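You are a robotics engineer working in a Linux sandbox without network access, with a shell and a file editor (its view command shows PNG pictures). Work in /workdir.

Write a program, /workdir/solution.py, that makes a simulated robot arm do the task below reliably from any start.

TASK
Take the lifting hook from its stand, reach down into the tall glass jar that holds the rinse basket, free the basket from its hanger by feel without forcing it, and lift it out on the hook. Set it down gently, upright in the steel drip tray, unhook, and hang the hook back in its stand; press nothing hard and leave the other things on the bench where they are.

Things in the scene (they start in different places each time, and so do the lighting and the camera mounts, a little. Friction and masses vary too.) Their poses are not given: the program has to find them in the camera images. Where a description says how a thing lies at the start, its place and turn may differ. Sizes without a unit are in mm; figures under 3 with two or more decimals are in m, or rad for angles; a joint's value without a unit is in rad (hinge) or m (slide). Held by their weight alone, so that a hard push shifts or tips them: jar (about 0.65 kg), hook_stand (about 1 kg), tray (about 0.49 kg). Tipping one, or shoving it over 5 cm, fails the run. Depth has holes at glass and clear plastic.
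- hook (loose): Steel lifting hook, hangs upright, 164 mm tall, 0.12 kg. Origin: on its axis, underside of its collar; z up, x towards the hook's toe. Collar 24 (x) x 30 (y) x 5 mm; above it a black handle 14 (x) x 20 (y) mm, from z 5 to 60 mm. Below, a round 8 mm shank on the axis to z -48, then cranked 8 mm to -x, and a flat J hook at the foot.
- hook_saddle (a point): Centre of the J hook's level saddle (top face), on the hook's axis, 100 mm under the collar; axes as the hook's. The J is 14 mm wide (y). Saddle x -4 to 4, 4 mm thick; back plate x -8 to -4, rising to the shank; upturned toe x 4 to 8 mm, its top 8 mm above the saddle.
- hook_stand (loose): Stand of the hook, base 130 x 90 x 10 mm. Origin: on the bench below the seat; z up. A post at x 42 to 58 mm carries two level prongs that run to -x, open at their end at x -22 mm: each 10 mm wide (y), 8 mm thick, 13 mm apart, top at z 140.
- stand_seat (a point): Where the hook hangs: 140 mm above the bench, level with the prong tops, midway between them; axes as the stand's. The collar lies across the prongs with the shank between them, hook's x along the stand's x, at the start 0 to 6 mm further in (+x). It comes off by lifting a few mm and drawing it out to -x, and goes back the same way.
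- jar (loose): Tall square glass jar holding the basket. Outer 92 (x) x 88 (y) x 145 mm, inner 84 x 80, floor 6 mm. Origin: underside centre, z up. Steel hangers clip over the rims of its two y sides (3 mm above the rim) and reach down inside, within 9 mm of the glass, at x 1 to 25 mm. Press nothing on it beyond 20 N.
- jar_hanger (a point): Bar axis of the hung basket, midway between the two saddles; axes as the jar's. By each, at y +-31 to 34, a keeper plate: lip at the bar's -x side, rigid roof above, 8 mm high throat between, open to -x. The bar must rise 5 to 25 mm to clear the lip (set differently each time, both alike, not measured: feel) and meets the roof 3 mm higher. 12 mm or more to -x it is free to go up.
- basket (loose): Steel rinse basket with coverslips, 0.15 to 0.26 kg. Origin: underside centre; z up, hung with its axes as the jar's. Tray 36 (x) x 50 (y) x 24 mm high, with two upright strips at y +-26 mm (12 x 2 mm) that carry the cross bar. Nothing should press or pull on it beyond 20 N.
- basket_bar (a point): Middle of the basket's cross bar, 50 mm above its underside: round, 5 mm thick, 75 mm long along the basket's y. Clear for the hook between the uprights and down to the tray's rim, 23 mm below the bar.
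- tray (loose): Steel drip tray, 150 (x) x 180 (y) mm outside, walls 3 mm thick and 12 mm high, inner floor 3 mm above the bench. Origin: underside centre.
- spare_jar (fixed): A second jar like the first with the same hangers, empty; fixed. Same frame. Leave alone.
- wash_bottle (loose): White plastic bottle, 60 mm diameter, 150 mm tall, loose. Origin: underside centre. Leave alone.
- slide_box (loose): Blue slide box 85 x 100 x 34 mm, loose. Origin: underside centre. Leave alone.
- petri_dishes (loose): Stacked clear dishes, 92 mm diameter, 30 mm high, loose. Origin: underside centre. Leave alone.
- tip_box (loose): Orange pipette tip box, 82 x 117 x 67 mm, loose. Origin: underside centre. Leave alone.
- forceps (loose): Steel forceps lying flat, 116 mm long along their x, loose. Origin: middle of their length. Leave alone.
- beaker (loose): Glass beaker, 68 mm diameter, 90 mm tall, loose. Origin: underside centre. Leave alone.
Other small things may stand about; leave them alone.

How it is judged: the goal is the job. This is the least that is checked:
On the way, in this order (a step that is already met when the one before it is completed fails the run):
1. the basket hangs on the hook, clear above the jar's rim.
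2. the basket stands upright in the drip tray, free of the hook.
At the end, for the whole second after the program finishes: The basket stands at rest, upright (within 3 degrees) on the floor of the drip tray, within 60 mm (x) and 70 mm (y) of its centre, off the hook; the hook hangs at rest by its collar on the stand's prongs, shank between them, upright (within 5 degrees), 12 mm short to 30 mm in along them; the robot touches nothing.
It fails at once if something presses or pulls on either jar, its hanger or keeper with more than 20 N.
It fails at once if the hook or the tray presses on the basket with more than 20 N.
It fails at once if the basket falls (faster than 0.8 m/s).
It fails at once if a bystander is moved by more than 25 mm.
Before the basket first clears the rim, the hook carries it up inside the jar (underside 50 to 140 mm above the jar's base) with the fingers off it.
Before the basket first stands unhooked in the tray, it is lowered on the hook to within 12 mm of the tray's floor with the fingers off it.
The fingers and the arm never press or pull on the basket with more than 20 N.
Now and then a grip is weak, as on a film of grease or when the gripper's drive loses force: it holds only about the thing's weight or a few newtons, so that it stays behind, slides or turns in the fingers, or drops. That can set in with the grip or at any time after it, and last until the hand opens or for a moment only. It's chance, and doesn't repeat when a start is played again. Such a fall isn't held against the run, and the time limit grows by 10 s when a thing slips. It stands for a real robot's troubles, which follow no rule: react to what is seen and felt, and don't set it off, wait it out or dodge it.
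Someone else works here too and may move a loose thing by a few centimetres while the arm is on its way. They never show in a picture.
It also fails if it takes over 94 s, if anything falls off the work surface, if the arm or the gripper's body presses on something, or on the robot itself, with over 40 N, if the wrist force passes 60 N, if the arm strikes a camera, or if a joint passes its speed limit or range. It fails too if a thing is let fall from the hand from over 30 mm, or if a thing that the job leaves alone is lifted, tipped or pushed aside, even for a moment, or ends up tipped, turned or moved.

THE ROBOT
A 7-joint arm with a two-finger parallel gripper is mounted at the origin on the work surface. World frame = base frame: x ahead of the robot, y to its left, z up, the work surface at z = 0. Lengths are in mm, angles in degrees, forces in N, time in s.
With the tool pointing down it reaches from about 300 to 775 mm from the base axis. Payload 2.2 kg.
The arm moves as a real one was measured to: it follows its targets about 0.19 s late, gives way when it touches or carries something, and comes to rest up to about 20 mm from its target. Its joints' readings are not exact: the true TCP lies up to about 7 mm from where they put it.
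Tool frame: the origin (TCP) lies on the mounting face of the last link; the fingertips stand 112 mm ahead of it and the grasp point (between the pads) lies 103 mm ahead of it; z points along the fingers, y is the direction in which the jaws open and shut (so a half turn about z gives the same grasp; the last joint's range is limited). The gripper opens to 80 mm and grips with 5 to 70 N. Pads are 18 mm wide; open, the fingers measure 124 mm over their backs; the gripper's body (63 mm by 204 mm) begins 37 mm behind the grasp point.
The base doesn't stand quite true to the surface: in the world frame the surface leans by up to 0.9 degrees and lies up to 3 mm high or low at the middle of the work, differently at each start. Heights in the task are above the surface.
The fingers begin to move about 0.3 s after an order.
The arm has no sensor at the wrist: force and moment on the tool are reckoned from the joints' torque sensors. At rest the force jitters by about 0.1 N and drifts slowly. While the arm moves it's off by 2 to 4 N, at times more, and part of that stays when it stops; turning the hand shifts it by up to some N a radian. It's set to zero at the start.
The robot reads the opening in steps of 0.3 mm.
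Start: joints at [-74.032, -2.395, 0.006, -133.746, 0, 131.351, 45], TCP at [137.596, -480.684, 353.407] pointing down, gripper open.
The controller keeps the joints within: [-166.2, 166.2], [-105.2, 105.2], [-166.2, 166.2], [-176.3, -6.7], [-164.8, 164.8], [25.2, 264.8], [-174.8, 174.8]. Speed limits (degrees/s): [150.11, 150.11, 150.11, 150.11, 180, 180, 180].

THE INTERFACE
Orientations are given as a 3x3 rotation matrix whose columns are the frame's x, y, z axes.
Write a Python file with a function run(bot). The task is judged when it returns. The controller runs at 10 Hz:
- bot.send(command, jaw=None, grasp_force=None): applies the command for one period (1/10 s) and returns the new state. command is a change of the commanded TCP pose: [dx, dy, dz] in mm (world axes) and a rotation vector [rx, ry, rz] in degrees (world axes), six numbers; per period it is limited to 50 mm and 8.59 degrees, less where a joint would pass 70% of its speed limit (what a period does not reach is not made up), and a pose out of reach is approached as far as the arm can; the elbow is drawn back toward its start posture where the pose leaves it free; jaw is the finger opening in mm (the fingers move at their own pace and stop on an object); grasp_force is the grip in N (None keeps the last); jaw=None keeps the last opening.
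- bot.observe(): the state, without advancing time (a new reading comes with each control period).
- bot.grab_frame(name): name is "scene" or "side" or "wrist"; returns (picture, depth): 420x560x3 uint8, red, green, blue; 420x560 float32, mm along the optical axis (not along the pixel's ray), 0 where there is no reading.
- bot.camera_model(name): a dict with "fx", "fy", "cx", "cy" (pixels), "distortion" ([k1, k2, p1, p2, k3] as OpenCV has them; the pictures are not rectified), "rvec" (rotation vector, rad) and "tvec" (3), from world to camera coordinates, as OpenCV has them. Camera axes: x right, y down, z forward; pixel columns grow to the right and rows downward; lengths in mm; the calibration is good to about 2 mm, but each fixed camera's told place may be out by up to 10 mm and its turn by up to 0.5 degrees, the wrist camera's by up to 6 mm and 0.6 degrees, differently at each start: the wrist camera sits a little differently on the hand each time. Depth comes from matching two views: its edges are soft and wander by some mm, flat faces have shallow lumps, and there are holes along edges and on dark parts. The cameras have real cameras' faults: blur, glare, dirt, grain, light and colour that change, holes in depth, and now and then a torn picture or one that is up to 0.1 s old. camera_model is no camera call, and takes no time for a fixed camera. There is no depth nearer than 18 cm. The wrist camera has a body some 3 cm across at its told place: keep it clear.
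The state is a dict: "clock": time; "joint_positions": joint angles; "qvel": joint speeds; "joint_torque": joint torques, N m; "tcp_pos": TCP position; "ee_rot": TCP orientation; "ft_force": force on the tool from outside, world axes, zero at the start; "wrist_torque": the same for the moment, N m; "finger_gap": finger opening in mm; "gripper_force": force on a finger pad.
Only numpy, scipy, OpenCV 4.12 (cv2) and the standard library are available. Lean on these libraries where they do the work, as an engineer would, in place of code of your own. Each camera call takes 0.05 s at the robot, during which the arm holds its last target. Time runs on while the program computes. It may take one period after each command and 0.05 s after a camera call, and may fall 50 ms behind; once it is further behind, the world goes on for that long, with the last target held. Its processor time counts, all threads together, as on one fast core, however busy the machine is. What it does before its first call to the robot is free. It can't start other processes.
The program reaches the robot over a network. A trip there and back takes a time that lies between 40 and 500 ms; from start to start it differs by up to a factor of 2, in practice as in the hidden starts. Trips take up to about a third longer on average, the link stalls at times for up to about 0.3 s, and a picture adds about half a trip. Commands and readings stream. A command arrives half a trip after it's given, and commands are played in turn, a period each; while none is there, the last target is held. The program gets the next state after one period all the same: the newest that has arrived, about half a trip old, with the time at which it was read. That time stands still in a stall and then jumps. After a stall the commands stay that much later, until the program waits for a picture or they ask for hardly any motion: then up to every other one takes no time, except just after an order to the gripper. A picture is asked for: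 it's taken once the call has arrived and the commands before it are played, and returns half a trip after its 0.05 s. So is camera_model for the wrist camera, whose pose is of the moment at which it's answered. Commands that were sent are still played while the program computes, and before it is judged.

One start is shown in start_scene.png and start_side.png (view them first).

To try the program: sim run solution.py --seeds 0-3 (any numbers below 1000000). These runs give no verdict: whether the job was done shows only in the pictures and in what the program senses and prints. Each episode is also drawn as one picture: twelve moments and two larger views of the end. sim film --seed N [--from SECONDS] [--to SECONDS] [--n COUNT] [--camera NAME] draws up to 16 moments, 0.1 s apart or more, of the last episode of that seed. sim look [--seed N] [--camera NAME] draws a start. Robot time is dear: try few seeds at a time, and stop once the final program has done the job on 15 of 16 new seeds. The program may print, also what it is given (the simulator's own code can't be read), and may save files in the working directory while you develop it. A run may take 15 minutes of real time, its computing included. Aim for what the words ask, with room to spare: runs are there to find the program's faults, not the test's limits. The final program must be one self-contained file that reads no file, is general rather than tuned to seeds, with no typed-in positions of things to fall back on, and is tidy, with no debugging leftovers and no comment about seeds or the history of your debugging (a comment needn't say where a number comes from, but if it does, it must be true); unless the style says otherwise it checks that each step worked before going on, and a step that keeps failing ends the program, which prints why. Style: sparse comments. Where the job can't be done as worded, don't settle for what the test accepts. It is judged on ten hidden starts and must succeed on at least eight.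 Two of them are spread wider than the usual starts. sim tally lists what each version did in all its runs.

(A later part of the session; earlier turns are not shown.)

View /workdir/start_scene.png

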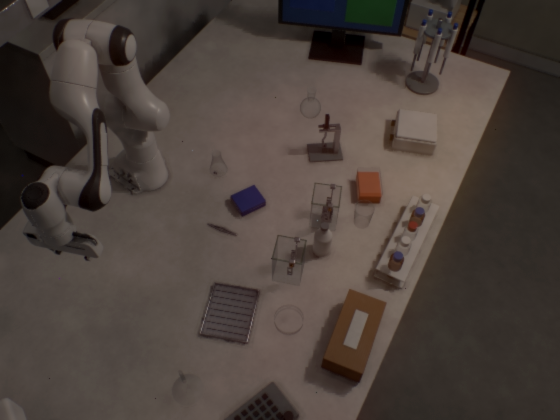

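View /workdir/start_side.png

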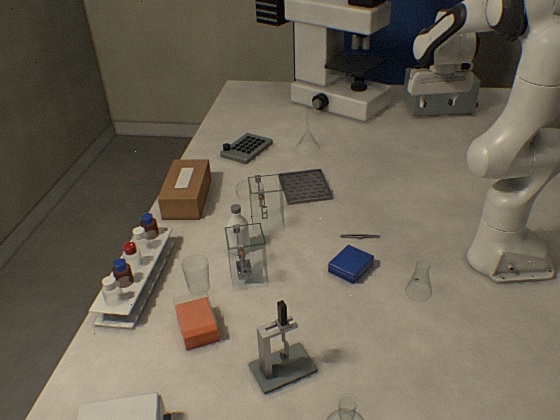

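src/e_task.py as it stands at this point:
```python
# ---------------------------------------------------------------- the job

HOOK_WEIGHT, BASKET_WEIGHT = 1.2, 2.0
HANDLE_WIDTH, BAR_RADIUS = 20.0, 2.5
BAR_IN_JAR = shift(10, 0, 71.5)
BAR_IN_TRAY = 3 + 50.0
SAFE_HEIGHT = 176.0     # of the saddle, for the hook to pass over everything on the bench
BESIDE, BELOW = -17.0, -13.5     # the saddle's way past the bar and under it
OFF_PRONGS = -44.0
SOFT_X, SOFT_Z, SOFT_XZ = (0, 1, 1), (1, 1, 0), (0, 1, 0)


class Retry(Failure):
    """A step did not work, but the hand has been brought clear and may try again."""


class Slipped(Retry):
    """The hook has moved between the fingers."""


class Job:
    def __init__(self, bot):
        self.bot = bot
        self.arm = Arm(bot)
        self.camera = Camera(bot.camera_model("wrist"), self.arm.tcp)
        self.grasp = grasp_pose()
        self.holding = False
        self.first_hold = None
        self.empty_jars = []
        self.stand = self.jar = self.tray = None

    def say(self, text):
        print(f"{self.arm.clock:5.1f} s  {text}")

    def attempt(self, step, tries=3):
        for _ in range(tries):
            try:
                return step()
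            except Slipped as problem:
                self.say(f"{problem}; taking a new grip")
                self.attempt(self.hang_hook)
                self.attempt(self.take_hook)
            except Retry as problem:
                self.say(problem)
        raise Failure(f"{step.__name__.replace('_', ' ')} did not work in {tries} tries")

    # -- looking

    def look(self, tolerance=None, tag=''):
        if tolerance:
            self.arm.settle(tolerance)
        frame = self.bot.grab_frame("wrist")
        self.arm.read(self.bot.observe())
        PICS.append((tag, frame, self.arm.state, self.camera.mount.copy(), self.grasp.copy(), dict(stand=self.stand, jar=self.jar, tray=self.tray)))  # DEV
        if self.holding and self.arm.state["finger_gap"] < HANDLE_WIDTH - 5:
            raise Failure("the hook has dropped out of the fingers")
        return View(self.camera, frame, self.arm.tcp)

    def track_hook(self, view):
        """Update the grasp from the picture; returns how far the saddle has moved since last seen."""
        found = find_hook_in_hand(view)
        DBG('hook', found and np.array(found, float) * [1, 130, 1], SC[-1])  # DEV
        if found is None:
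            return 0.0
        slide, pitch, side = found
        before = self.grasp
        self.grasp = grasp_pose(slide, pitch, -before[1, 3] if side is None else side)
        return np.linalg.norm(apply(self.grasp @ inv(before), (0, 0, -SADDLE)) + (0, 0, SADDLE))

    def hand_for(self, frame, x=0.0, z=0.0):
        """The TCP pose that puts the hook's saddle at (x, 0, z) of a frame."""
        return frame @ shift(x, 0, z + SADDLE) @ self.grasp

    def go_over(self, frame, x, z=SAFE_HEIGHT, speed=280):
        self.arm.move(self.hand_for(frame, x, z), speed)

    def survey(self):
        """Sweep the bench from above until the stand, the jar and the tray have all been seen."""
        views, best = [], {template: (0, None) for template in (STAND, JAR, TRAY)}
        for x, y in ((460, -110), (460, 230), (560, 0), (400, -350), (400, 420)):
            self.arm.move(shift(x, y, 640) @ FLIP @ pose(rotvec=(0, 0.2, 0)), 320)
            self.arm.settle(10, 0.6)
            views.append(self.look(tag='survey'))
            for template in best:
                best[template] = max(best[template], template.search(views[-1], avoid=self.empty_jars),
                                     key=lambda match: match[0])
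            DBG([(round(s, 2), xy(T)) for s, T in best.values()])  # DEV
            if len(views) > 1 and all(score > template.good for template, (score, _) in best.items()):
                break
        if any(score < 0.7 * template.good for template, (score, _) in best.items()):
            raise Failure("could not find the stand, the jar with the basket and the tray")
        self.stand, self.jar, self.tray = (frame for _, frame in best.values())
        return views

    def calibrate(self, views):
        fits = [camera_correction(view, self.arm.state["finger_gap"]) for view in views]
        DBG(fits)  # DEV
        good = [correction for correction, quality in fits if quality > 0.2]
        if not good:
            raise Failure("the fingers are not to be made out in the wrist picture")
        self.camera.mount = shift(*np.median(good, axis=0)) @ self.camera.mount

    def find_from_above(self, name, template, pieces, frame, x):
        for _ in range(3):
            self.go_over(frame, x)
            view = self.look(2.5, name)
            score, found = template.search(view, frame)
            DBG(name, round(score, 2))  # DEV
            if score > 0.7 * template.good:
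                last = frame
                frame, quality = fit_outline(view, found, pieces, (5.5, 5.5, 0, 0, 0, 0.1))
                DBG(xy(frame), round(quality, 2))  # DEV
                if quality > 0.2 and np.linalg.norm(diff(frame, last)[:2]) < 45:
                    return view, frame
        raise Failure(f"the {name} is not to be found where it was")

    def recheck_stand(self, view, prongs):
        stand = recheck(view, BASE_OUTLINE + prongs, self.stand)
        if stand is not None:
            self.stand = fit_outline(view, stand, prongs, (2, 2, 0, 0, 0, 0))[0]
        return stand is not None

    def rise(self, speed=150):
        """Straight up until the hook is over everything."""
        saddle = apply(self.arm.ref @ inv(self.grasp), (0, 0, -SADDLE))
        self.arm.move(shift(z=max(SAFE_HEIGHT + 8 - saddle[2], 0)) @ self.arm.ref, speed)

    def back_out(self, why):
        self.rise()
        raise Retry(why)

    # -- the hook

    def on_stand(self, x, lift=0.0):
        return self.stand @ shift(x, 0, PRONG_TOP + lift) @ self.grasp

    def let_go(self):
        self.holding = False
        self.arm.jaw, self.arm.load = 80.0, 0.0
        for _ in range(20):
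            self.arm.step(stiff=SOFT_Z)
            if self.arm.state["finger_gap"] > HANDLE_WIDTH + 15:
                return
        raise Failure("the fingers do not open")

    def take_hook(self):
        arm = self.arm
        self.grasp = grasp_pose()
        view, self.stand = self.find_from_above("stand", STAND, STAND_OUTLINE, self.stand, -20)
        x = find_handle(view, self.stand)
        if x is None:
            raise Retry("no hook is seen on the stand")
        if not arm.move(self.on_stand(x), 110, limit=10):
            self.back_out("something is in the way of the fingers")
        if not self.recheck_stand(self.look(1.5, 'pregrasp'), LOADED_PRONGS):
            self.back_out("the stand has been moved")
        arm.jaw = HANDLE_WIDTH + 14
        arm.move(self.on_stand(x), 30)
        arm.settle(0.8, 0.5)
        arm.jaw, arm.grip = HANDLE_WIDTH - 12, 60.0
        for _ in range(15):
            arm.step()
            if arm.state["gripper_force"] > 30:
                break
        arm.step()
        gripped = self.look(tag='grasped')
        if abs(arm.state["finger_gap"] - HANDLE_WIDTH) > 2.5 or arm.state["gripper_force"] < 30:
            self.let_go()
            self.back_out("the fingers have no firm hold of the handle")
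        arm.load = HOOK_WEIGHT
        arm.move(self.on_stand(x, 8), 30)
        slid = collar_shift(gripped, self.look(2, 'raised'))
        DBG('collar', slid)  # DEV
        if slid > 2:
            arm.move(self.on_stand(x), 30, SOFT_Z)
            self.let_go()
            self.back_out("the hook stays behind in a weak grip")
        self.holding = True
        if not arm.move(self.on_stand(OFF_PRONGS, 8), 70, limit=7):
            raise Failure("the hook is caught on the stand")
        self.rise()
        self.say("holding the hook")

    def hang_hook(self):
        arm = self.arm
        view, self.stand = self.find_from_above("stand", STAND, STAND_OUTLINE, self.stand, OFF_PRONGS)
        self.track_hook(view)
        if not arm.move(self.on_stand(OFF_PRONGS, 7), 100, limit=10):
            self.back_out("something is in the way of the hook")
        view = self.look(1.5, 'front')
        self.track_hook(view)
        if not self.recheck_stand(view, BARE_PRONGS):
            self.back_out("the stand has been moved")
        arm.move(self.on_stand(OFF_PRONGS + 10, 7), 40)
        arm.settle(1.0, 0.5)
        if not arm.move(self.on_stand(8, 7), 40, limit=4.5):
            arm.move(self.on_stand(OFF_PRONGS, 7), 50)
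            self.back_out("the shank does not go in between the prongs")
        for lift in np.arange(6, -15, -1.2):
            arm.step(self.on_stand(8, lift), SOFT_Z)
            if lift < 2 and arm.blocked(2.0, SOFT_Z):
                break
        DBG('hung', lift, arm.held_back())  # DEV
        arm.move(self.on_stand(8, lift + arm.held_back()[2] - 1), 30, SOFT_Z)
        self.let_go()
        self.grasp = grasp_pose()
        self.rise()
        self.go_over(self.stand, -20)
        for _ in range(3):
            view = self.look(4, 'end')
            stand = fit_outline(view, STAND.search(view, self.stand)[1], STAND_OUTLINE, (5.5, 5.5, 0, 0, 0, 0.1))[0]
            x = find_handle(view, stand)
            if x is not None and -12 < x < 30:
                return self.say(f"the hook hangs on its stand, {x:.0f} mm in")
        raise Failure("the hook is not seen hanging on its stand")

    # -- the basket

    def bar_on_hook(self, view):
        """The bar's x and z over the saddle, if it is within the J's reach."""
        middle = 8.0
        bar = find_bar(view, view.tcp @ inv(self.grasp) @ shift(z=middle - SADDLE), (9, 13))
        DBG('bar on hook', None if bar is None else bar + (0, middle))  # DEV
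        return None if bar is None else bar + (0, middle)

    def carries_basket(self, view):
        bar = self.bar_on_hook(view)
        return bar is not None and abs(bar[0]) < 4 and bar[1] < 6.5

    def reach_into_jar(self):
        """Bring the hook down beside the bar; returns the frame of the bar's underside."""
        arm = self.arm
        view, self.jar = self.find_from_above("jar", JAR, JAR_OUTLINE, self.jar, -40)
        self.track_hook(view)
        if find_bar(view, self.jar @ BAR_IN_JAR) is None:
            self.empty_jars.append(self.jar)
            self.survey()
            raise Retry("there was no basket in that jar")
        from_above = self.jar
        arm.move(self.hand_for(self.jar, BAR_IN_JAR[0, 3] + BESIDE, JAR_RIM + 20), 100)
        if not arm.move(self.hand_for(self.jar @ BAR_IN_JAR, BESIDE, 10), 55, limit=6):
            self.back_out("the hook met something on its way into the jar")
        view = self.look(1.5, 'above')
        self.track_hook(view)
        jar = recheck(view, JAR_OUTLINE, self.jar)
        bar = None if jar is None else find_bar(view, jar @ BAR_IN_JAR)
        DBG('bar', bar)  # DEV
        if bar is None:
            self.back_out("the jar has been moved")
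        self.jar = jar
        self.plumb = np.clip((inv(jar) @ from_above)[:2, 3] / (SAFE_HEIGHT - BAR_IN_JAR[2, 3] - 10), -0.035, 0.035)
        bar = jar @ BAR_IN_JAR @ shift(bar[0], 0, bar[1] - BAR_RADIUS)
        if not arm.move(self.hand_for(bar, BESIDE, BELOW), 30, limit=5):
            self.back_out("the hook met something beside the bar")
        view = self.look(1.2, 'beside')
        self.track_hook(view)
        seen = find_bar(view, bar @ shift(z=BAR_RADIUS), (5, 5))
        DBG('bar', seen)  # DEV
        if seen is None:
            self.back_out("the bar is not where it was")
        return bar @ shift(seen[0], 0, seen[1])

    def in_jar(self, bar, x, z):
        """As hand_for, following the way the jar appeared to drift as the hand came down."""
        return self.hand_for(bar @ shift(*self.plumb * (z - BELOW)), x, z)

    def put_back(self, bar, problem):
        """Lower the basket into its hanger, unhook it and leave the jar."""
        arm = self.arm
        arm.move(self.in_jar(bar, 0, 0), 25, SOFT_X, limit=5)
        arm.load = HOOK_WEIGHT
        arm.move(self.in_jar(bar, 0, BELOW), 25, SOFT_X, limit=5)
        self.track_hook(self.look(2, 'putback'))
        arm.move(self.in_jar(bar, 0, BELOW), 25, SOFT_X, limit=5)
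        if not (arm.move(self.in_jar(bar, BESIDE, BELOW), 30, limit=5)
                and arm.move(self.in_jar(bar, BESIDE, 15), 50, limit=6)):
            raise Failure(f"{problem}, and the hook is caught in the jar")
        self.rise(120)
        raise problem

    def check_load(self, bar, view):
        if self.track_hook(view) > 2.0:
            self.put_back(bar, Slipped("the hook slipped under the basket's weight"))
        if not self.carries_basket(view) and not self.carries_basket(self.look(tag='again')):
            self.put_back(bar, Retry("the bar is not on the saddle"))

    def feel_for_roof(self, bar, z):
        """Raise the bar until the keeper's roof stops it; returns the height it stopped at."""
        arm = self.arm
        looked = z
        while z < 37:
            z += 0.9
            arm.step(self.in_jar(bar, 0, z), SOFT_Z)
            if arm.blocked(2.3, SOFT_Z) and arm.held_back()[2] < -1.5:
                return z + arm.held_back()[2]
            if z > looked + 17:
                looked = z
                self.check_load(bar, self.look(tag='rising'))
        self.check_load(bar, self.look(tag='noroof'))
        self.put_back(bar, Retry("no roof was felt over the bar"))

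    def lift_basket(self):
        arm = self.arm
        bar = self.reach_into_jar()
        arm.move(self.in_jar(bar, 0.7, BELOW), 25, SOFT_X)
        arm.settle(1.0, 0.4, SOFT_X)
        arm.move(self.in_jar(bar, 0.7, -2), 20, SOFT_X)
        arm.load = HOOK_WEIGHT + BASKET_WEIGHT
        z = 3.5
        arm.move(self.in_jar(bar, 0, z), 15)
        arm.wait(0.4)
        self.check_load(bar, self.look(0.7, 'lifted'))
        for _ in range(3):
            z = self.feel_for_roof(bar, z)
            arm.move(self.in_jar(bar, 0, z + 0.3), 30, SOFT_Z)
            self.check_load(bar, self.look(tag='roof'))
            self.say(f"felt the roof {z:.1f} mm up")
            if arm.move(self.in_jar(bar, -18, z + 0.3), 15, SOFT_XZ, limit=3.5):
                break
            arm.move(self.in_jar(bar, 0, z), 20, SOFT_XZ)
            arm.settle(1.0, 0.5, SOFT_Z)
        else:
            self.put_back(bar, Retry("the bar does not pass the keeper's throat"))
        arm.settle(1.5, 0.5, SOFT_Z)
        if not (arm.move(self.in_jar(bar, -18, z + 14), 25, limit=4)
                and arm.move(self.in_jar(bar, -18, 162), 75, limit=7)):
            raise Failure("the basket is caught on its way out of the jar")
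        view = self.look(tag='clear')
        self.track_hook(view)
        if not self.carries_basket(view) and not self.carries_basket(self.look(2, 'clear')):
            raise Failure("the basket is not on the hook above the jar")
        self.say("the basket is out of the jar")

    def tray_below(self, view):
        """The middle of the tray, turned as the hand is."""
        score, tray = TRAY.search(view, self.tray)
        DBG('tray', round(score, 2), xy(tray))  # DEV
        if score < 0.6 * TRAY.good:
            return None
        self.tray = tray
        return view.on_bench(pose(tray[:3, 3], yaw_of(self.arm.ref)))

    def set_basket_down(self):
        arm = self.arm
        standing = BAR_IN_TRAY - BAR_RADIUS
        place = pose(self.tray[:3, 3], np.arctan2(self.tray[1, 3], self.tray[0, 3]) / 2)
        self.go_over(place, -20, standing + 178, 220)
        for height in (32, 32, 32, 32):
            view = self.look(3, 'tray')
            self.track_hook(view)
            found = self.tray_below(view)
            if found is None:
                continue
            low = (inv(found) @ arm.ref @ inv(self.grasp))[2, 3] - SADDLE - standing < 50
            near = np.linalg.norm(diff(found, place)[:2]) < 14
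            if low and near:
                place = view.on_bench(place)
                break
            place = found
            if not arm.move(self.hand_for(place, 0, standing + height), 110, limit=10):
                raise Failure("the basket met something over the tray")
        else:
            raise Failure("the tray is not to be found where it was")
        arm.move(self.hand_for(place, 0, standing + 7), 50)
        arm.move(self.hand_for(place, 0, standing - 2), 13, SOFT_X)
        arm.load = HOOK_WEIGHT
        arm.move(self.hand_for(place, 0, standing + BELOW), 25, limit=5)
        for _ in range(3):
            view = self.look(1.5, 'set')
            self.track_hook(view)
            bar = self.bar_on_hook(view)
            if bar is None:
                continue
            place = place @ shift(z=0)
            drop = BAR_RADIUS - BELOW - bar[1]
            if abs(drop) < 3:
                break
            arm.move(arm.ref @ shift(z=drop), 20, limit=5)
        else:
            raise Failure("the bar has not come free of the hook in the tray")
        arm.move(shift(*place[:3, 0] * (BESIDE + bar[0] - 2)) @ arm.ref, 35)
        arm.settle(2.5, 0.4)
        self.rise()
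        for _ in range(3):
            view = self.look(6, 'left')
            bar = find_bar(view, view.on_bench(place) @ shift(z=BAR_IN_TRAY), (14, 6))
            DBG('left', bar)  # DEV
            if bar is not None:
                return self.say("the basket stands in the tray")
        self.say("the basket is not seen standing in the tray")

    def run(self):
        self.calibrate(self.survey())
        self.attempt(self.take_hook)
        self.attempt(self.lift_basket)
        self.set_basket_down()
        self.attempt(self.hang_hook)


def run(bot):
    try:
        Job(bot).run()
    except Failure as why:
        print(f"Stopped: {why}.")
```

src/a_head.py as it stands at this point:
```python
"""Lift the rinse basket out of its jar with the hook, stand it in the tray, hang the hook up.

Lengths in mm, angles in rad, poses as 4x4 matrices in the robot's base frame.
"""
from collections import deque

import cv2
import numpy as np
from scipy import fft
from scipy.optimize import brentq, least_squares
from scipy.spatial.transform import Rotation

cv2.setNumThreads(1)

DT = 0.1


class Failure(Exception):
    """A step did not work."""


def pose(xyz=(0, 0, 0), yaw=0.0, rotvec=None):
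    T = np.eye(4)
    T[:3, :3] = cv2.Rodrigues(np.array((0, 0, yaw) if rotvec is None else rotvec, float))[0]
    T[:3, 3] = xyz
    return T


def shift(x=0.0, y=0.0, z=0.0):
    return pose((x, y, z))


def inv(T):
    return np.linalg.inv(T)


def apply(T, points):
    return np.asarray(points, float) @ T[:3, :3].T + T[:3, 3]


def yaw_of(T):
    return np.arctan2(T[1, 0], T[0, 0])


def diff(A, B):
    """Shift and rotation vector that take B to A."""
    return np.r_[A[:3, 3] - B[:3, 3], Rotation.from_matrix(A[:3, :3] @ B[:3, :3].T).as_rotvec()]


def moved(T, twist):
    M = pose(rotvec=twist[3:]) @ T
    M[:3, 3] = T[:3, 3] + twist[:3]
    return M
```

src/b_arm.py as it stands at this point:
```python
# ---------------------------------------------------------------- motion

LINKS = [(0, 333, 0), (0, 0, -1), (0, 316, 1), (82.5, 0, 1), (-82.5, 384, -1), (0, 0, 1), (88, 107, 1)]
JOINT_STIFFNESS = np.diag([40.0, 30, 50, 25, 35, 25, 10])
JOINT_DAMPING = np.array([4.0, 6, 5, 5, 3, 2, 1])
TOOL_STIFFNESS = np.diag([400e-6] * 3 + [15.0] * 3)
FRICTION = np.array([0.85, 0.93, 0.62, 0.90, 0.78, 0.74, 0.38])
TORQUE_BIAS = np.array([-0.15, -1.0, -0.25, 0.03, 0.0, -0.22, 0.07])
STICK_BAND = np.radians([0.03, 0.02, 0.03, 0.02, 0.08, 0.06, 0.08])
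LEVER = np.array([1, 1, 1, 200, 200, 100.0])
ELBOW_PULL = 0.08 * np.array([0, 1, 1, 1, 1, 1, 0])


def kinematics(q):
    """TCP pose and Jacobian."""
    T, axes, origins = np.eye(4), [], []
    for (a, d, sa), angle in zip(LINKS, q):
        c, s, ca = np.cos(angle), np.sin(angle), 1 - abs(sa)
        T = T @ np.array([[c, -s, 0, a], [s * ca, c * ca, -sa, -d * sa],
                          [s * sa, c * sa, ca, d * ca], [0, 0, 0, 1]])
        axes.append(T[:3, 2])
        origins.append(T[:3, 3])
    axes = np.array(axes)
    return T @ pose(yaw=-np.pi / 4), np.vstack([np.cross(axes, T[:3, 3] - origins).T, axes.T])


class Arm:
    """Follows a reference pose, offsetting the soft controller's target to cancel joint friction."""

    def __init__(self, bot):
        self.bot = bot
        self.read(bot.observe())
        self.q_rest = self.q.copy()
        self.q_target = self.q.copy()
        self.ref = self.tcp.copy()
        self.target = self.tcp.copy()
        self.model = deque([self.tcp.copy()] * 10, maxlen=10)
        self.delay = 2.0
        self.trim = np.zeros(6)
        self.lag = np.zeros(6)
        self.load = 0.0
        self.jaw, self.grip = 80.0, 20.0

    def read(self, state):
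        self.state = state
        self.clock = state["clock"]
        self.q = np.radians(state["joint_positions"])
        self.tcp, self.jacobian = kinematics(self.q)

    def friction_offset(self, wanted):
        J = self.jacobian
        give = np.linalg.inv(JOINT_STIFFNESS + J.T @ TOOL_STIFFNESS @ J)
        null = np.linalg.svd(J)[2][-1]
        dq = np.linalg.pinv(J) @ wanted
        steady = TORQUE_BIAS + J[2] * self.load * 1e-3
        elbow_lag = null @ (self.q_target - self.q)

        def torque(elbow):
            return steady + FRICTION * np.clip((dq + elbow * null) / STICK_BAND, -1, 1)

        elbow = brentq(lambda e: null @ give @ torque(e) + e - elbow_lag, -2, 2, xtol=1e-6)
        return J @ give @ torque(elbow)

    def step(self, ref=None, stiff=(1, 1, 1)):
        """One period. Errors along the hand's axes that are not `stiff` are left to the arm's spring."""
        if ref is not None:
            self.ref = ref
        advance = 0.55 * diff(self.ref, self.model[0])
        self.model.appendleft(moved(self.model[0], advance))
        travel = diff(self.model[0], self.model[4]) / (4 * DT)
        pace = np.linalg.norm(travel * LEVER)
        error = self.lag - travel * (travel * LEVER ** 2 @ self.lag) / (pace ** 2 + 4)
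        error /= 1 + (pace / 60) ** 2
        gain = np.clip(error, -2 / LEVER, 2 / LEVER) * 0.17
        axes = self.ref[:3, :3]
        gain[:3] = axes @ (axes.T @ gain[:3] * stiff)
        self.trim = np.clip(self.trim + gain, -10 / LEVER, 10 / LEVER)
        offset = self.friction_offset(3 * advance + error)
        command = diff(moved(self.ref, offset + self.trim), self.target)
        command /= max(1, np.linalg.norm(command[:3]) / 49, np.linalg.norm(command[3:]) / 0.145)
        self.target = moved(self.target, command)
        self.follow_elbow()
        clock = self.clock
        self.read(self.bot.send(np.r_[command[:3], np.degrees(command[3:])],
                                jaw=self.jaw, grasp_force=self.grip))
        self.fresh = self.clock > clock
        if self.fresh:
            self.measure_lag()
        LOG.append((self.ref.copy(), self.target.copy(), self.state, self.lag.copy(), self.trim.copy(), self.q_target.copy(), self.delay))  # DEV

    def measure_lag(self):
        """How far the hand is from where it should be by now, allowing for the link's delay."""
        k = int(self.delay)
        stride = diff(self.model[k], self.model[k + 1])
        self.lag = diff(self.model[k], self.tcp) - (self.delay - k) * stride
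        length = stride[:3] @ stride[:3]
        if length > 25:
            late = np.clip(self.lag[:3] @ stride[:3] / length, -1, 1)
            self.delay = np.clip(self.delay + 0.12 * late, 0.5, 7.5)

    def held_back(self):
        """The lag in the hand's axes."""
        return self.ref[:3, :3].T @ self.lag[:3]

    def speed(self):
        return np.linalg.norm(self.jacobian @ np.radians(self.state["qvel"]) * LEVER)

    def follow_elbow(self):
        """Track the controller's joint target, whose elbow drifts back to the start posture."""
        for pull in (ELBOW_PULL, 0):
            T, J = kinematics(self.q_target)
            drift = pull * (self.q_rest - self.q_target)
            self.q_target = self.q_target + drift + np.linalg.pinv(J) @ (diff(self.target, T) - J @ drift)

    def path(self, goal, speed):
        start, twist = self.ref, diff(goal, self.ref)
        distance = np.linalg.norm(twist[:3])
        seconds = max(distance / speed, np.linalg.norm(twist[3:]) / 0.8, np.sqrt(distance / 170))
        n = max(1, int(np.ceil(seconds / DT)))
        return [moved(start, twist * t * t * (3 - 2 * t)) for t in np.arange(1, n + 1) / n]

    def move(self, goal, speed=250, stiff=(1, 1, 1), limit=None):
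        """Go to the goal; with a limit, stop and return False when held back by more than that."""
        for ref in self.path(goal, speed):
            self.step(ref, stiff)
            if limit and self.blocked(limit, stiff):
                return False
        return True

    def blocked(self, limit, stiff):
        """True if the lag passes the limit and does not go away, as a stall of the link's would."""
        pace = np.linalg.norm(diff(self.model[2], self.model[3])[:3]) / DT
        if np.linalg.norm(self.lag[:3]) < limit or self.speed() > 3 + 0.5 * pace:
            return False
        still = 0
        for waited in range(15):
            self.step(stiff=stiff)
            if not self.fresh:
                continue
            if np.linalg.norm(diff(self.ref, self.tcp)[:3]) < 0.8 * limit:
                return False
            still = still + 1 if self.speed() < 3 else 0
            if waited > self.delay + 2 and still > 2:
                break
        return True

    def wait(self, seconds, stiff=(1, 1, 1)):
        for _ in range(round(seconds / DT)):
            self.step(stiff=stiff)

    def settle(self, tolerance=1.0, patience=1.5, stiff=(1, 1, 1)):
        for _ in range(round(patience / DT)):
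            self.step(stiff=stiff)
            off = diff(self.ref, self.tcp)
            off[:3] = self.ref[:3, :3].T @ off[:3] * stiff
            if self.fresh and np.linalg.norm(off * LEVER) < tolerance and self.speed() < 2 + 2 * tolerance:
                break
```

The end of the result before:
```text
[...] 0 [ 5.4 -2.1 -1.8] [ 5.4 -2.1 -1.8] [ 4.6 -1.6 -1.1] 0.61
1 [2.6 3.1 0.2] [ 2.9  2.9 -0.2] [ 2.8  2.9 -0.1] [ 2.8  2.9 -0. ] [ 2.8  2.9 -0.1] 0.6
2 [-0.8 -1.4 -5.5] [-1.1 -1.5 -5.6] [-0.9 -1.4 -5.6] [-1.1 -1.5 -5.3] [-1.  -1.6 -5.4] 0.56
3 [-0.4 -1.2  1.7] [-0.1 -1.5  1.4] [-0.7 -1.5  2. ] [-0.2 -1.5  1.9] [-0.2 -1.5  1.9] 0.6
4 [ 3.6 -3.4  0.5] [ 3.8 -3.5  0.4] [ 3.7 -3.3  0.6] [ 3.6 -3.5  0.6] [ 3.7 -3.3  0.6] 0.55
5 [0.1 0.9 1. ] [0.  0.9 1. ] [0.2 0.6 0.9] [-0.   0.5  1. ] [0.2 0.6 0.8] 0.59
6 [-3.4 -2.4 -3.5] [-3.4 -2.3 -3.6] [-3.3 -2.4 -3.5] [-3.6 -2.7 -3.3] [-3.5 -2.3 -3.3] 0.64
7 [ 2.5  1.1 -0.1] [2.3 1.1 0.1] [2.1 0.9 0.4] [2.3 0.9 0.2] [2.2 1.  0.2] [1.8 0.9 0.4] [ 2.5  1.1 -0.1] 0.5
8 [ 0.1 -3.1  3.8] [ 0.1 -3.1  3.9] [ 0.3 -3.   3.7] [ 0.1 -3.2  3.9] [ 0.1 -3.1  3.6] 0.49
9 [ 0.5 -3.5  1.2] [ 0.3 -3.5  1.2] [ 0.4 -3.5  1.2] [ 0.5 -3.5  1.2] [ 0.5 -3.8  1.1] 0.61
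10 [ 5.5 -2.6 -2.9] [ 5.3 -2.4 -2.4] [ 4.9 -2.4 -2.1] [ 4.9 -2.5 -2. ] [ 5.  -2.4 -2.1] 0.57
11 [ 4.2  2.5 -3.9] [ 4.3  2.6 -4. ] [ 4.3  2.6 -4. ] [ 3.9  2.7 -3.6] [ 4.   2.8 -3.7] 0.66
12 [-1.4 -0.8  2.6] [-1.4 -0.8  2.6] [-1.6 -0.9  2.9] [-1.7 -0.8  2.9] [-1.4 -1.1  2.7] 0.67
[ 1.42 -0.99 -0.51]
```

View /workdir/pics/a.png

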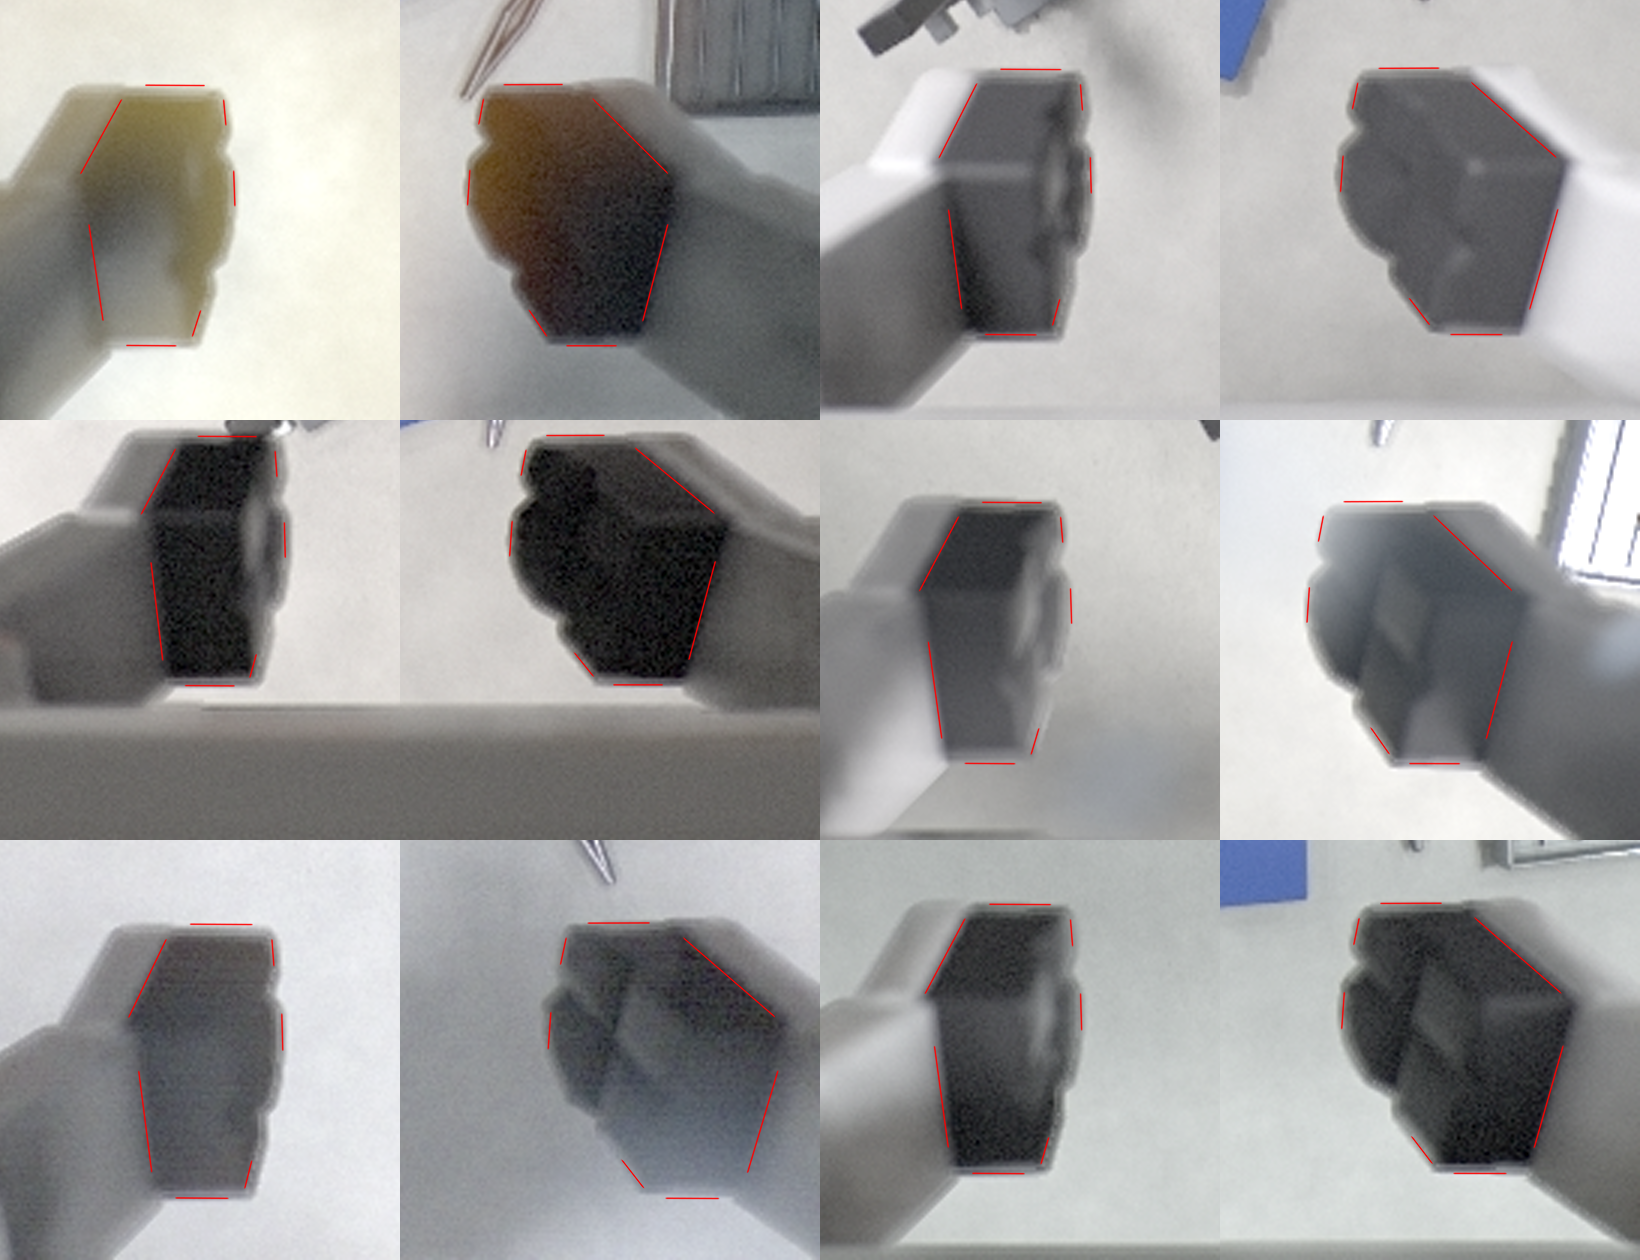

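```bash
cd /workdir; cat > src/e_task.py <<'E'
# ---------------------------------------------------------------- the job

HOOK_WEIGHT, BASKET_WEIGHT, GRIP = 1.2, 2.0, 60.0
HANDLE_WIDTH, BAR_RADIUS = 20.0, 2.5
BAR_IN_JAR = shift(10, 0, 71.5)
BAR_IN_TRAY = 53.0
SAFE_HEIGHT = 176.0  # of the saddle, for the hook to pass over everything on the bench
BESIDE, BELOW = -17.0, -13.5  # the saddle's way past the bar and under it
PAST_KEEPER = -18.0
OFF_PRONGS, SEATED = -44.0, 8.0
SOFT_X, SOFT_Z, SOFT_XZ = (0, 1, 1), (1, 1, 0), (0, 1, 0)
SURVEY_STATIONS = [(460, -110), (460, 230), (560, 0), (400, -350), (400, 420)]


class Retry(Failure):
    """A step did not work, but the hand is clear and may try again."""


class Slipped(Retry):
    """The grip on the hook has proved weak."""


class Job:
    def __init__(self, bot):
        self.bot = bot
        self.arm = Arm(bot)
        self.camera = Camera(bot.camera_model("wrist"), self.arm.tcp)
        self.grasp = grasp_pose()
        self.holding = False
        self.stand = self.jar = self.tray = None
        self.empty_jars = []
        self.drift = np.zeros(2)

    def run(self):
        self.calibrate(self.survey())
        self.attempt(self.take_hook)
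        self.attempt(self.lift_basket)
        standing = self.attempt(self.set_basket_down)
        self.attempt(self.seat_hook)
        self.leave_hook()
        if not standing:
            raise Failure("the basket was not seen standing in the tray")
        self.say("done")

    def attempt(self, step, tries=3):
        for _ in range(tries):
            try:
                return step()
            except Slipped as problem:
                self.say(f"{problem}; taking a new grip")
                self.regrip()
            except Retry as problem:
                self.say(problem)
        raise Failure(f"'{step.__name__.replace('_', ' ')}' did not work in {tries} tries")

    def say(self, text):
        print(f"{self.arm.clock:5.1f} s  {text}")

    def hand_for(self, frame, x=0.0, z=0.0):
        """The TCP pose that puts the hook's saddle at (x, 0, z) of a frame."""
        return frame @ shift(x, 0, z + SADDLE) @ self.grasp

    def rise(self, speed=150):
        saddle = apply(self.arm.ref @ inv(self.grasp), (0, 0, -SADDLE))
        self.arm.move(shift(z=max(SAFE_HEIGHT + 8 - saddle[2], 0)) @ self.arm.ref, speed)

    def back_out(self, why):
        self.rise()
        raise Retry(why)

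    # Looking

    def look(self, tolerance=None):
        if tolerance:
            self.arm.settle(tolerance)
        frame = self.bot.grab_frame("wrist")
        self.arm.read(self.bot.observe())
        PICS.append((TAG(), frame, self.arm.state, self.camera.mount.copy(), self.grasp.copy(), dict(stand=self.stand, jar=self.jar, tray=self.tray)))  # DEV
        if self.holding and self.arm.state["finger_gap"] < HANDLE_WIDTH - 5:
            raise Failure("the hook has dropped out of the fingers")
        return View(self.camera, frame, self.arm.tcp)

    def survey(self):
        """Sweep the bench from above until the stand, the jar and the tray have all been seen."""
        views, best = [], {template: (0, None) for template in (STAND, JAR, TRAY)}
        for x, y in SURVEY_STATIONS:
            self.arm.move(shift(x, y, 640) @ FLIP @ pose(rotvec=(0, 0.2, 0)), 320)
            self.arm.settle(10, 0.6)
            views.append(self.look())
            for template in best:
                found = template.search(views[-1], avoid=self.empty_jars)
                best[template] = max(best[template], found, key=lambda match: match[0])
            DBG([(round(s, 2), xy(T)) for s, T in best.values()])  # DEV
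            if len(views) > 1 and all(score > template.good for template, (score, _) in best.items()):
                break
        if any(score < 0.7 * template.good for template, (score, _) in best.items()):
            raise Failure("could not find the stand, the jar with the basket and the tray")
        self.stand, self.jar, self.tray = (frame for _, frame in best.values())
        return views

    def calibrate(self, views):
        fits = [camera_correction(view, self.arm.state["finger_gap"]) for view in views]
        DBG(fits)  # DEV
        good = [correction for correction, quality in fits if quality > 0.2]
        if not good:
            raise Failure("the fingers cannot be made out in the wrist picture")
        self.camera.mount = shift(*np.median(good, axis=0)) @ self.camera.mount

    def find_from_above(self, name, template, pieces, frame, x):
        for _ in range(4):
            self.arm.move(self.hand_for(frame, x, SAFE_HEIGHT), 280)
            view = self.look(2.5)
            score, found = template.search(view, frame)
            DBG(name, round(score, 2))  # DEV
            if score > 0.7 * template.good:
                last = frame
                frame, quality = fit_outline(view, found, pieces, (5.5, 5.5, 0, 0, 0, 0.1))
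                DBG(xy(frame), round(quality, 2))  # DEV
                if quality > 0.2 and np.linalg.norm(diff(frame, last)[:2]) < 45:
                    return view, frame
        raise Failure(f"the {name} is not to be found where it was")

    def recheck_stand(self, view, prongs):
        stand = recheck(view, BASE_OUTLINE + prongs, self.stand)
        if stand is None:
            self.back_out("the stand has been moved")
        self.stand = fit_outline(view, stand, prongs, (2, 2, 0, 0, 0, 0))[0]

    def track_hook(self, view):
        """Update the grasp from the picture; returns how far the saddle has moved since last seen."""
        found = find_hook_in_hand(view)
        DBG('hook', found and np.array(found, float) * [1, 130, 1], SC[-1])  # DEV
        if found is None:
            return 0.0
        slide, pitch, side = found
        before = self.grasp
        self.grasp = grasp_pose(slide, pitch, -before[1, 3] if side is None else side)
        moved_by = apply(inv(self.grasp), (0, 0, -SADDLE)) - apply(inv(before), (0, 0, -SADDLE))
        return np.hypot(moved_by[0], moved_by[2])

    def bar_over_saddle(self, view):
        """The bar's x and z from the saddle; None if it is not near."""
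        bar = find_bar(view, view.tcp @ inv(self.grasp) @ shift(z=9 - SADDLE), (9, 14))
        DBG('bar on hook', None if bar is None else bar + (0, 9))  # DEV
        return None if bar is None else bar + (0, 9)

    def carries_basket(self, view):
        bar = self.bar_over_saddle(view)
        return bar is not None and abs(bar[0]) < 4 and bar[1] < 6.5

    # The hook

    def on_stand(self, x, lift=0.0):
        return self.stand @ shift(x, 0, PRONG_TOP + lift) @ self.grasp

    def let_go(self):
        self.holding = False
        self.arm.jaw, self.arm.load = 80.0, 0.0
        for _ in range(20):
            self.arm.step(stiff=SOFT_Z)
            if self.arm.state["finger_gap"] > HANDLE_WIDTH + 15:
                self.grasp = grasp_pose()
                return
        raise Failure("the fingers do not open")

    def take_hook(self):
        view, self.stand = self.find_from_above("stand", STAND, STAND_OUTLINE, self.stand, -20)
        x = find_handle(view, self.stand)
        if x is None:
            raise Retry("no hook is seen on the stand")
        if not self.arm.move(self.on_stand(x), 110, limit=10):
            self.back_out("something is in the way of the fingers")
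        self.recheck_stand(self.look(1.5), LOADED_PRONGS)
        self.draw_hook(x)

    def draw_hook(self, x):
        """Close on the handle, prove the grip while still over the prongs, and draw the hook out."""
        arm = self.arm
        arm.jaw = HANDLE_WIDTH + 14
        arm.move(self.on_stand(x), 30)
        arm.settle(0.8, 0.5)
        arm.jaw, arm.grip = HANDLE_WIDTH - 12, GRIP
        for _ in range(15):
            arm.step()
            if arm.state["gripper_force"] > GRIP / 2:
                break
        arm.step()
        gripped = self.look()
        if abs(arm.state["finger_gap"] - HANDLE_WIDTH) > 2.5 or arm.state["gripper_force"] < GRIP / 2:
            self.let_go()
            self.back_out("the fingers have no firm hold of the handle")
        arm.load = HOOK_WEIGHT
        arm.move(self.on_stand(x, 8), 30)
        slid = collar_shift(gripped, self.look(2))
        DBG('collar', slid)  # DEV
        if slid > 2 or arm.state["gripper_force"] < GRIP / 2:
            arm.move(self.on_stand(x), 30, SOFT_Z)
            arm.wait(0.2, SOFT_Z)
            self.let_go()
            self.back_out("the grip is too weak to lift the hook")
        self.holding = True
        if not arm.move(self.on_stand(OFF_PRONGS, 8), 70, limit=7):
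            raise Failure("the hook is caught on the stand")
        self.rise()
        self.say("holding the hook")

    def seat_hook(self):
        arm = self.arm
        view, self.stand = self.find_from_above("stand", STAND, STAND_OUTLINE, self.stand, OFF_PRONGS)
        self.track_hook(view)
        if not arm.move(self.on_stand(OFF_PRONGS, 7), 100, limit=10):
            self.back_out("something is in the way of the hook")
        self.recheck_stand(self.look(1.5), BARE_PRONGS)
        arm.move(self.on_stand(OFF_PRONGS + 8, 7), 40)
        arm.settle(1.0, 0.5)
        if not arm.move(self.on_stand(SEATED, 7), 40, limit=5):
            arm.move(self.on_stand(OFF_PRONGS, 7), 50)
            self.back_out("the shank does not go in between the prongs")
        for lift in np.arange(6, -16, -1.0):
            arm.step(self.on_stand(SEATED, lift), SOFT_Z)
            if lift < 2 and arm.blocked(2.2, SOFT_Z):
                break
        DBG('hung', lift, arm.held_back())  # DEV
        arm.move(self.on_stand(SEATED, lift + arm.held_back()[2] - 1), 30, SOFT_Z)
        self.let_go()

    def regrip(self):
        self.attempt(self.seat_hook)
        try:
            self.draw_hook(SEATED)
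        except Retry as problem:
            self.say(problem)
            self.attempt(self.take_hook)

    def leave_hook(self):
        self.rise()
        view, self.stand = self.find_from_above("stand", STAND, STAND_OUTLINE, self.stand, -20)
        for _ in range(3):
            x = find_handle(view, self.stand)
            if x is not None and -12 < x < 30:
                self.say(f"the hook hangs on its stand, {x:.0f} mm in")
                return
            view = self.look(2)
        raise Failure("the hook is not seen hanging on its stand")

    # The basket

    def reach_into_jar(self):
        """Bring the hook down beside the bar; returns the frame of the bar's underside."""
        arm = self.arm
        view, self.jar = self.find_from_above("jar", JAR, JAR_OUTLINE, self.jar, -40)
        if self.track_hook(view) > 5 or arm.state["gripper_force"] < GRIP / 2:
            raise Slipped("the hook is loose in the fingers")
        if all(find_bar(v or self.look(), self.jar @ BAR_IN_JAR) is None for v in (view, None, None)):
            self.empty_jars.append(self.jar)
            self.survey()
            raise Retry("there was no basket in that jar")
        arm.move(self.hand_for(self.jar, BAR_IN_JAR[0, 3] + BESIDE, JAR_RIM + 20), 100)
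        if not arm.move(self.hand_for(self.jar @ BAR_IN_JAR, BESIDE, 10), 55, limit=6):
            self.back_out("the hook met something on its way into the jar")
        view = self.look(1.5)
        self.track_hook(view)
        jar = recheck(view, JAR_OUTLINE, self.jar)
        seen = None if jar is None else find_bar(view, jar @ BAR_IN_JAR)
        DBG('bar', seen)  # DEV
        if seen is None:
            self.back_out("the jar has been moved")
        descent = SAFE_HEIGHT - BAR_IN_JAR[2, 3] - 10
        self.drift = np.clip((inv(jar) @ self.jar)[:2, 3] / descent, -0.035, 0.035)
        self.jar = jar
        bar = jar @ BAR_IN_JAR @ shift(seen[0], 0, seen[1] - BAR_RADIUS)
        if not arm.move(self.hand_for(bar, BESIDE, BELOW), 30, limit=5):
            self.back_out("the hook met something beside the bar")
        view = self.look(1.2)
        self.track_hook(view)
        seen = find_bar(view, bar @ shift(z=BAR_RADIUS), (5, 5))
        DBG('bar', seen)  # DEV
        if seen is None:
            self.back_out("the bar is not where it was")
        return bar @ shift(seen[0], 0, seen[1])

    def in_jar(self, bar, x, z):
        """As hand_for, retracing the sideways drift that the hand showed on its way down."""
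        return self.hand_for(bar @ shift(*self.drift * (z - BELOW)), x, z)

    def put_back(self, bar, problem):
        """Lower the basket into its hanger, unhook it, leave the jar and raise the problem."""
        arm = self.arm
        arm.move(self.in_jar(bar, 0, -2), 25, SOFT_X, limit=6)
        arm.load = HOOK_WEIGHT
        arm.move(self.in_jar(bar, 0, BELOW), 25, SOFT_X, limit=5)
        if self.track_hook(self.look(2)) > 1:
            arm.move(self.in_jar(bar, 0, BELOW), 25, SOFT_X, limit=5)
        if not (arm.move(self.in_jar(bar, BESIDE, BELOW), 30, limit=5)
                and arm.move(self.in_jar(bar, BESIDE, 15), 50, limit=6)):
            raise Failure(f"{problem}, and the hook is caught in the jar")
        self.rise(120)
        raise problem

    def check_load(self, bar, view):
        if self.track_hook(view) > 2.5 or self.arm.state["gripper_force"] < GRIP / 2:
            self.put_back(bar, Slipped("the grip gives way under the basket"))
        if not self.carries_basket(view) and not self.carries_basket(self.look()):
            self.put_back(bar, Retry("the bar is not on the saddle"))

    def feel_for_roof(self, bar, z):
        """Raise the bar until the keeper's roof holds it back; returns how far it has risen."""
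        arm = self.arm
        checked = z
        while z < 37:
            z += 0.9
            arm.step(self.in_jar(bar, 0, z), SOFT_Z)
            if arm.blocked(2.3, SOFT_Z) and arm.held_back()[2] < -1.8:
                return z + arm.held_back()[2]
            if z > checked + 17:
                checked = z
                self.check_load(bar, self.look())
        self.check_load(bar, self.look())
        self.put_back(bar, Retry("no roof was felt over the bar"))

    def pass_keeper(self, bar, z):
        """Slide out under the roof and try the way up; if either is barred, go back and say False."""
        arm = self.arm
        if arm.move(self.in_jar(bar, PAST_KEEPER, z + 0.3), 15, SOFT_XZ, limit=5):
            arm.settle(1.5, 0.5, SOFT_Z)
            if arm.move(self.in_jar(bar, PAST_KEEPER, z + 14), 22, limit=4):
                return True
            arm.move(self.in_jar(bar, PAST_KEEPER, z - 1.2), 20)
            arm.settle(0.7)
        arm.move(self.in_jar(bar, 0, z - 1.2), 15, SOFT_X, limit=5)
        arm.settle(0.7)
        return False

    def lift_basket(self):
        arm = self.arm
        bar = self.reach_into_jar()
        arm.move(self.in_jar(bar, 0.4, BELOW), 25, SOFT_X)
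        arm.settle(1.0, 0.4, SOFT_X)
        arm.move(self.in_jar(bar, 0.4, -2), 20, SOFT_X)
        arm.load = HOOK_WEIGHT + BASKET_WEIGHT
        z = 3.5
        arm.move(self.in_jar(bar, 0, z), 15)
        arm.wait(0.4)
        self.check_load(bar, self.look(0.7))
        for _ in range(2):
            z = self.feel_for_roof(bar, z)
            arm.move(self.in_jar(bar, 0, z + 0.3), 30, SOFT_Z)
            self.check_load(bar, self.look())
            self.say(f"felt the roof {z:.1f} mm up")
            if self.pass_keeper(bar, z):
                break
        else:
            self.put_back(bar, Retry("the bar does not pass the keeper's throat"))
        if not arm.move(self.in_jar(bar, PAST_KEEPER, 162), 75, limit=7):
            raise Failure("the basket is caught on its way out of the jar")
        for tolerance in (None, 2, 2):
            view = self.look(tolerance)
            self.track_hook(view)
            if self.carries_basket(view):
                self.say("the basket is out of the jar")
                return
        raise Failure("the basket is not on the hook above the jar")

    def hover_over_tray(self, standing):
        """Come down until the basket is just over the tray's middle; returns that spot."""
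        arm = self.arm
        spot = pose(self.tray[:3, 3], np.arctan2(self.tray[1, 3], self.tray[0, 3]) / 2)
        arm.move(self.hand_for(spot, -20, standing + SAFE_HEIGHT), 220)
        low = False
        for _ in range(5):
            view = self.look(3)
            self.track_hook(view)
            score, tray = TRAY.search(view, self.tray)
            DBG('tray', round(score, 2), xy(tray))  # DEV
            if score < 0.7 * TRAY.good:
                continue
            self.tray = tray
            if low and np.linalg.norm(diff(tray, spot)[:2]) < 14:
                return view.on_bench(spot)
            spot, low = view.on_bench(pose(tray[:3, 3], yaw_of(spot))), True
            if not arm.move(self.hand_for(spot, 0, standing + 30), 110, limit=10):
                raise Failure("the basket met something over the tray")
        raise Failure("the tray is not to be found where it was")

    def set_basket_down(self):
        """Returns whether the basket is seen standing in the tray afterwards."""
        arm = self.arm
        standing = BAR_IN_TRAY - BAR_RADIUS
        spot = self.hover_over_tray(standing)
        arm.move(self.hand_for(spot, 0, standing + 7), 50)
        arm.move(self.hand_for(spot, 0, standing - 2), 13, SOFT_X)
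        arm.load = HOOK_WEIGHT
        arm.move(self.hand_for(spot, 0, standing + BELOW), 25, limit=5)
        for _ in range(4):
            view = self.look(1.5)
            self.track_hook(view)
            bar = self.bar_over_saddle(view)
            if bar is not None:
                too_high = BAR_RADIUS - BELOW - bar[1]
                if abs(too_high) < 3:
                    break
                arm.move(shift(z=-too_high) @ arm.ref, 20, limit=5)
        else:
            raise Failure("the bar has not come free of the hook in the tray")
        arm.move(shift(*spot[:3, 0] * (bar[0] + BESIDE)) @ arm.ref, 35)
        arm.settle(2.5, 0.4)
        self.rise()
        for _ in range(3):
            view = self.look(6)
            if self.carries_basket(view):
                arm.load = HOOK_WEIGHT + BASKET_WEIGHT
                raise Retry("the basket has come up with the hook")
            off = apply(inv(TRAY.search(view, self.tray)[1]), spot[:3, 3])
            bar = find_bar(view, view.on_bench(spot) @ shift(z=BAR_IN_TRAY), (14, 5))
            DBG('left', bar, off)  # DEV
            if bar is not None and np.hypot(off[0], off[1]) < 45:
                self.say("the basket stands in the tray")
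                return True
        return False


def run(bot):
    try:
        Job(bot).run()
    except Failure as why:
        print(f"Stopped: {why}.")
E
sed -i 's/, least_squares//' src/a_head.py
sed -i 's|-10 / LEVER, 10 / LEVER|-20 / LEVER, 20 / LEVER|' src/b_arm.py
cat >> src/z_dev.py <<'E'
import sys
def TAG(): return sys._getframe(2).f_code.co_name
E
cat > build.sh <<'E'
cat src/*.py > dev.py
cat src/[a-e]_*.py | grep -v '# DEV$' > solution.py
E
sh build.sh
cat dev.py - > fault.py <<'E'
# fault injection: loosen the fingers for a moment while the bar is being raised
_feel = Job.feel_for_roof; DONE = []
def feel(self, bar, z):
    if not DONE:
        DONE.append(1); a = self.arm
        for i in range(3): z += .9; a.step(self.in_jar(bar, 0, z), SOFT_Z)
        a.jaw = 20.3; a.grip = 5; a.step(stiff=SOFT_Z); a.step(stiff=SOFT_Z); a.jaw = 8; a.grip = 60
    return _feel(self, bar, z)
Job.feel_for_roof = feel
E
sim run dev.py --seeds 6,12,13,14 | grep -v drawn;  sim run fault.py --seeds 4
```

```text
seed 6: ran (57.01 s, 1.5 s of it while the program computed)
  peaks (forces smoothed over 0.04 s; joint_speed as a share of its limit): {'wrist_N': 6.49, 'joint_speed': 0.25}
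  printed:
     14.9 s  holding the hook
     28.0 s  felt the roof 11.0 mm up
     32.4 s  the basket is out of the jar
     42.5 s  the basket stands in the tray
     55.6 s  the hook hangs on its stand, 8 mm in
     55.6 s  done
    saved 15
seed 12: ran (58.33 s, 1.57 s of it while the program computed)
  peaks (forces smoothed over 0.04 s; joint_speed as a share of its limit): {'wrist_N': 6.32, 'joint_speed': 0.32}
  printed:
     14.1 s  holding the hook
     28.5 s  felt the roof 25.5 mm up
     33.3 s  the basket is out of the jar
     43.6 s  the basket stands in the tray
     56.9 s  the hook hangs on its stand, 8 mm in
     56.9 s  done
    saved 14
seed 13: ran (59.79 s, 1.52 s of it while the program computed)
  peaks (forces smoothed over 0.04 s; joint_speed as a share of its limit): {'wrist_N': 6.45, 'joint_speed': 0.37}; upsets: ['tray was moved 32 mm at 37.7 s']
  printed:
     14.3 s  holding the hook
     29.7 s  felt the roof 28.3 mm up
     33.8 s  the basket is out of the jar
     45.0 s  the basket stands in the tray
     58.3 s  the hook hangs on its stand, 9 mm in
     58.3 s  done
    saved 16
seed 14: ran (55.13 s, 1.52 s of it while the program computed)
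  peaks (forces smoothed over 0.04 s; joint_speed as a share of its limit): {'wrist_N': 7.16, 'joint_speed': 0.32}
  printed:
     13.8 s  holding the hook
     27.7 s  felt the roof 19.9 mm up
     32.0 s  the basket is out of the jar
     40.8 s  the basket stands in the tray
     53.7 s  the hook hangs on its stand, 8 mm in
     53.7 s  done
    saved 13
4 run
seed 4: ran (66.85 s, 1.98 s of it while the program computed)
  peaks (forces smoothed over 0.04 s; joint_speed as a share of its limit): {'wrist_N': 3.77, 'joint_speed': 0.31}
  printed:
     14.4 s  holding the hook
     16.6 s  the hook is loose in the fingers; taking a new grip
     31.1 s  holding the hook
     33.2 s  the hook is loose in the fingers; taking a new grip
     48.7 s  holding the hook
     51.0 s  the hook is loose in the fingers; taking a new grip
     65.5 s  holding the hook
    Stopped: 'lift basket' did not work in 3 tries.
    saved 17
seed 4 drawn, picture: /workdir/pics/film_29_4.png
1 run
```

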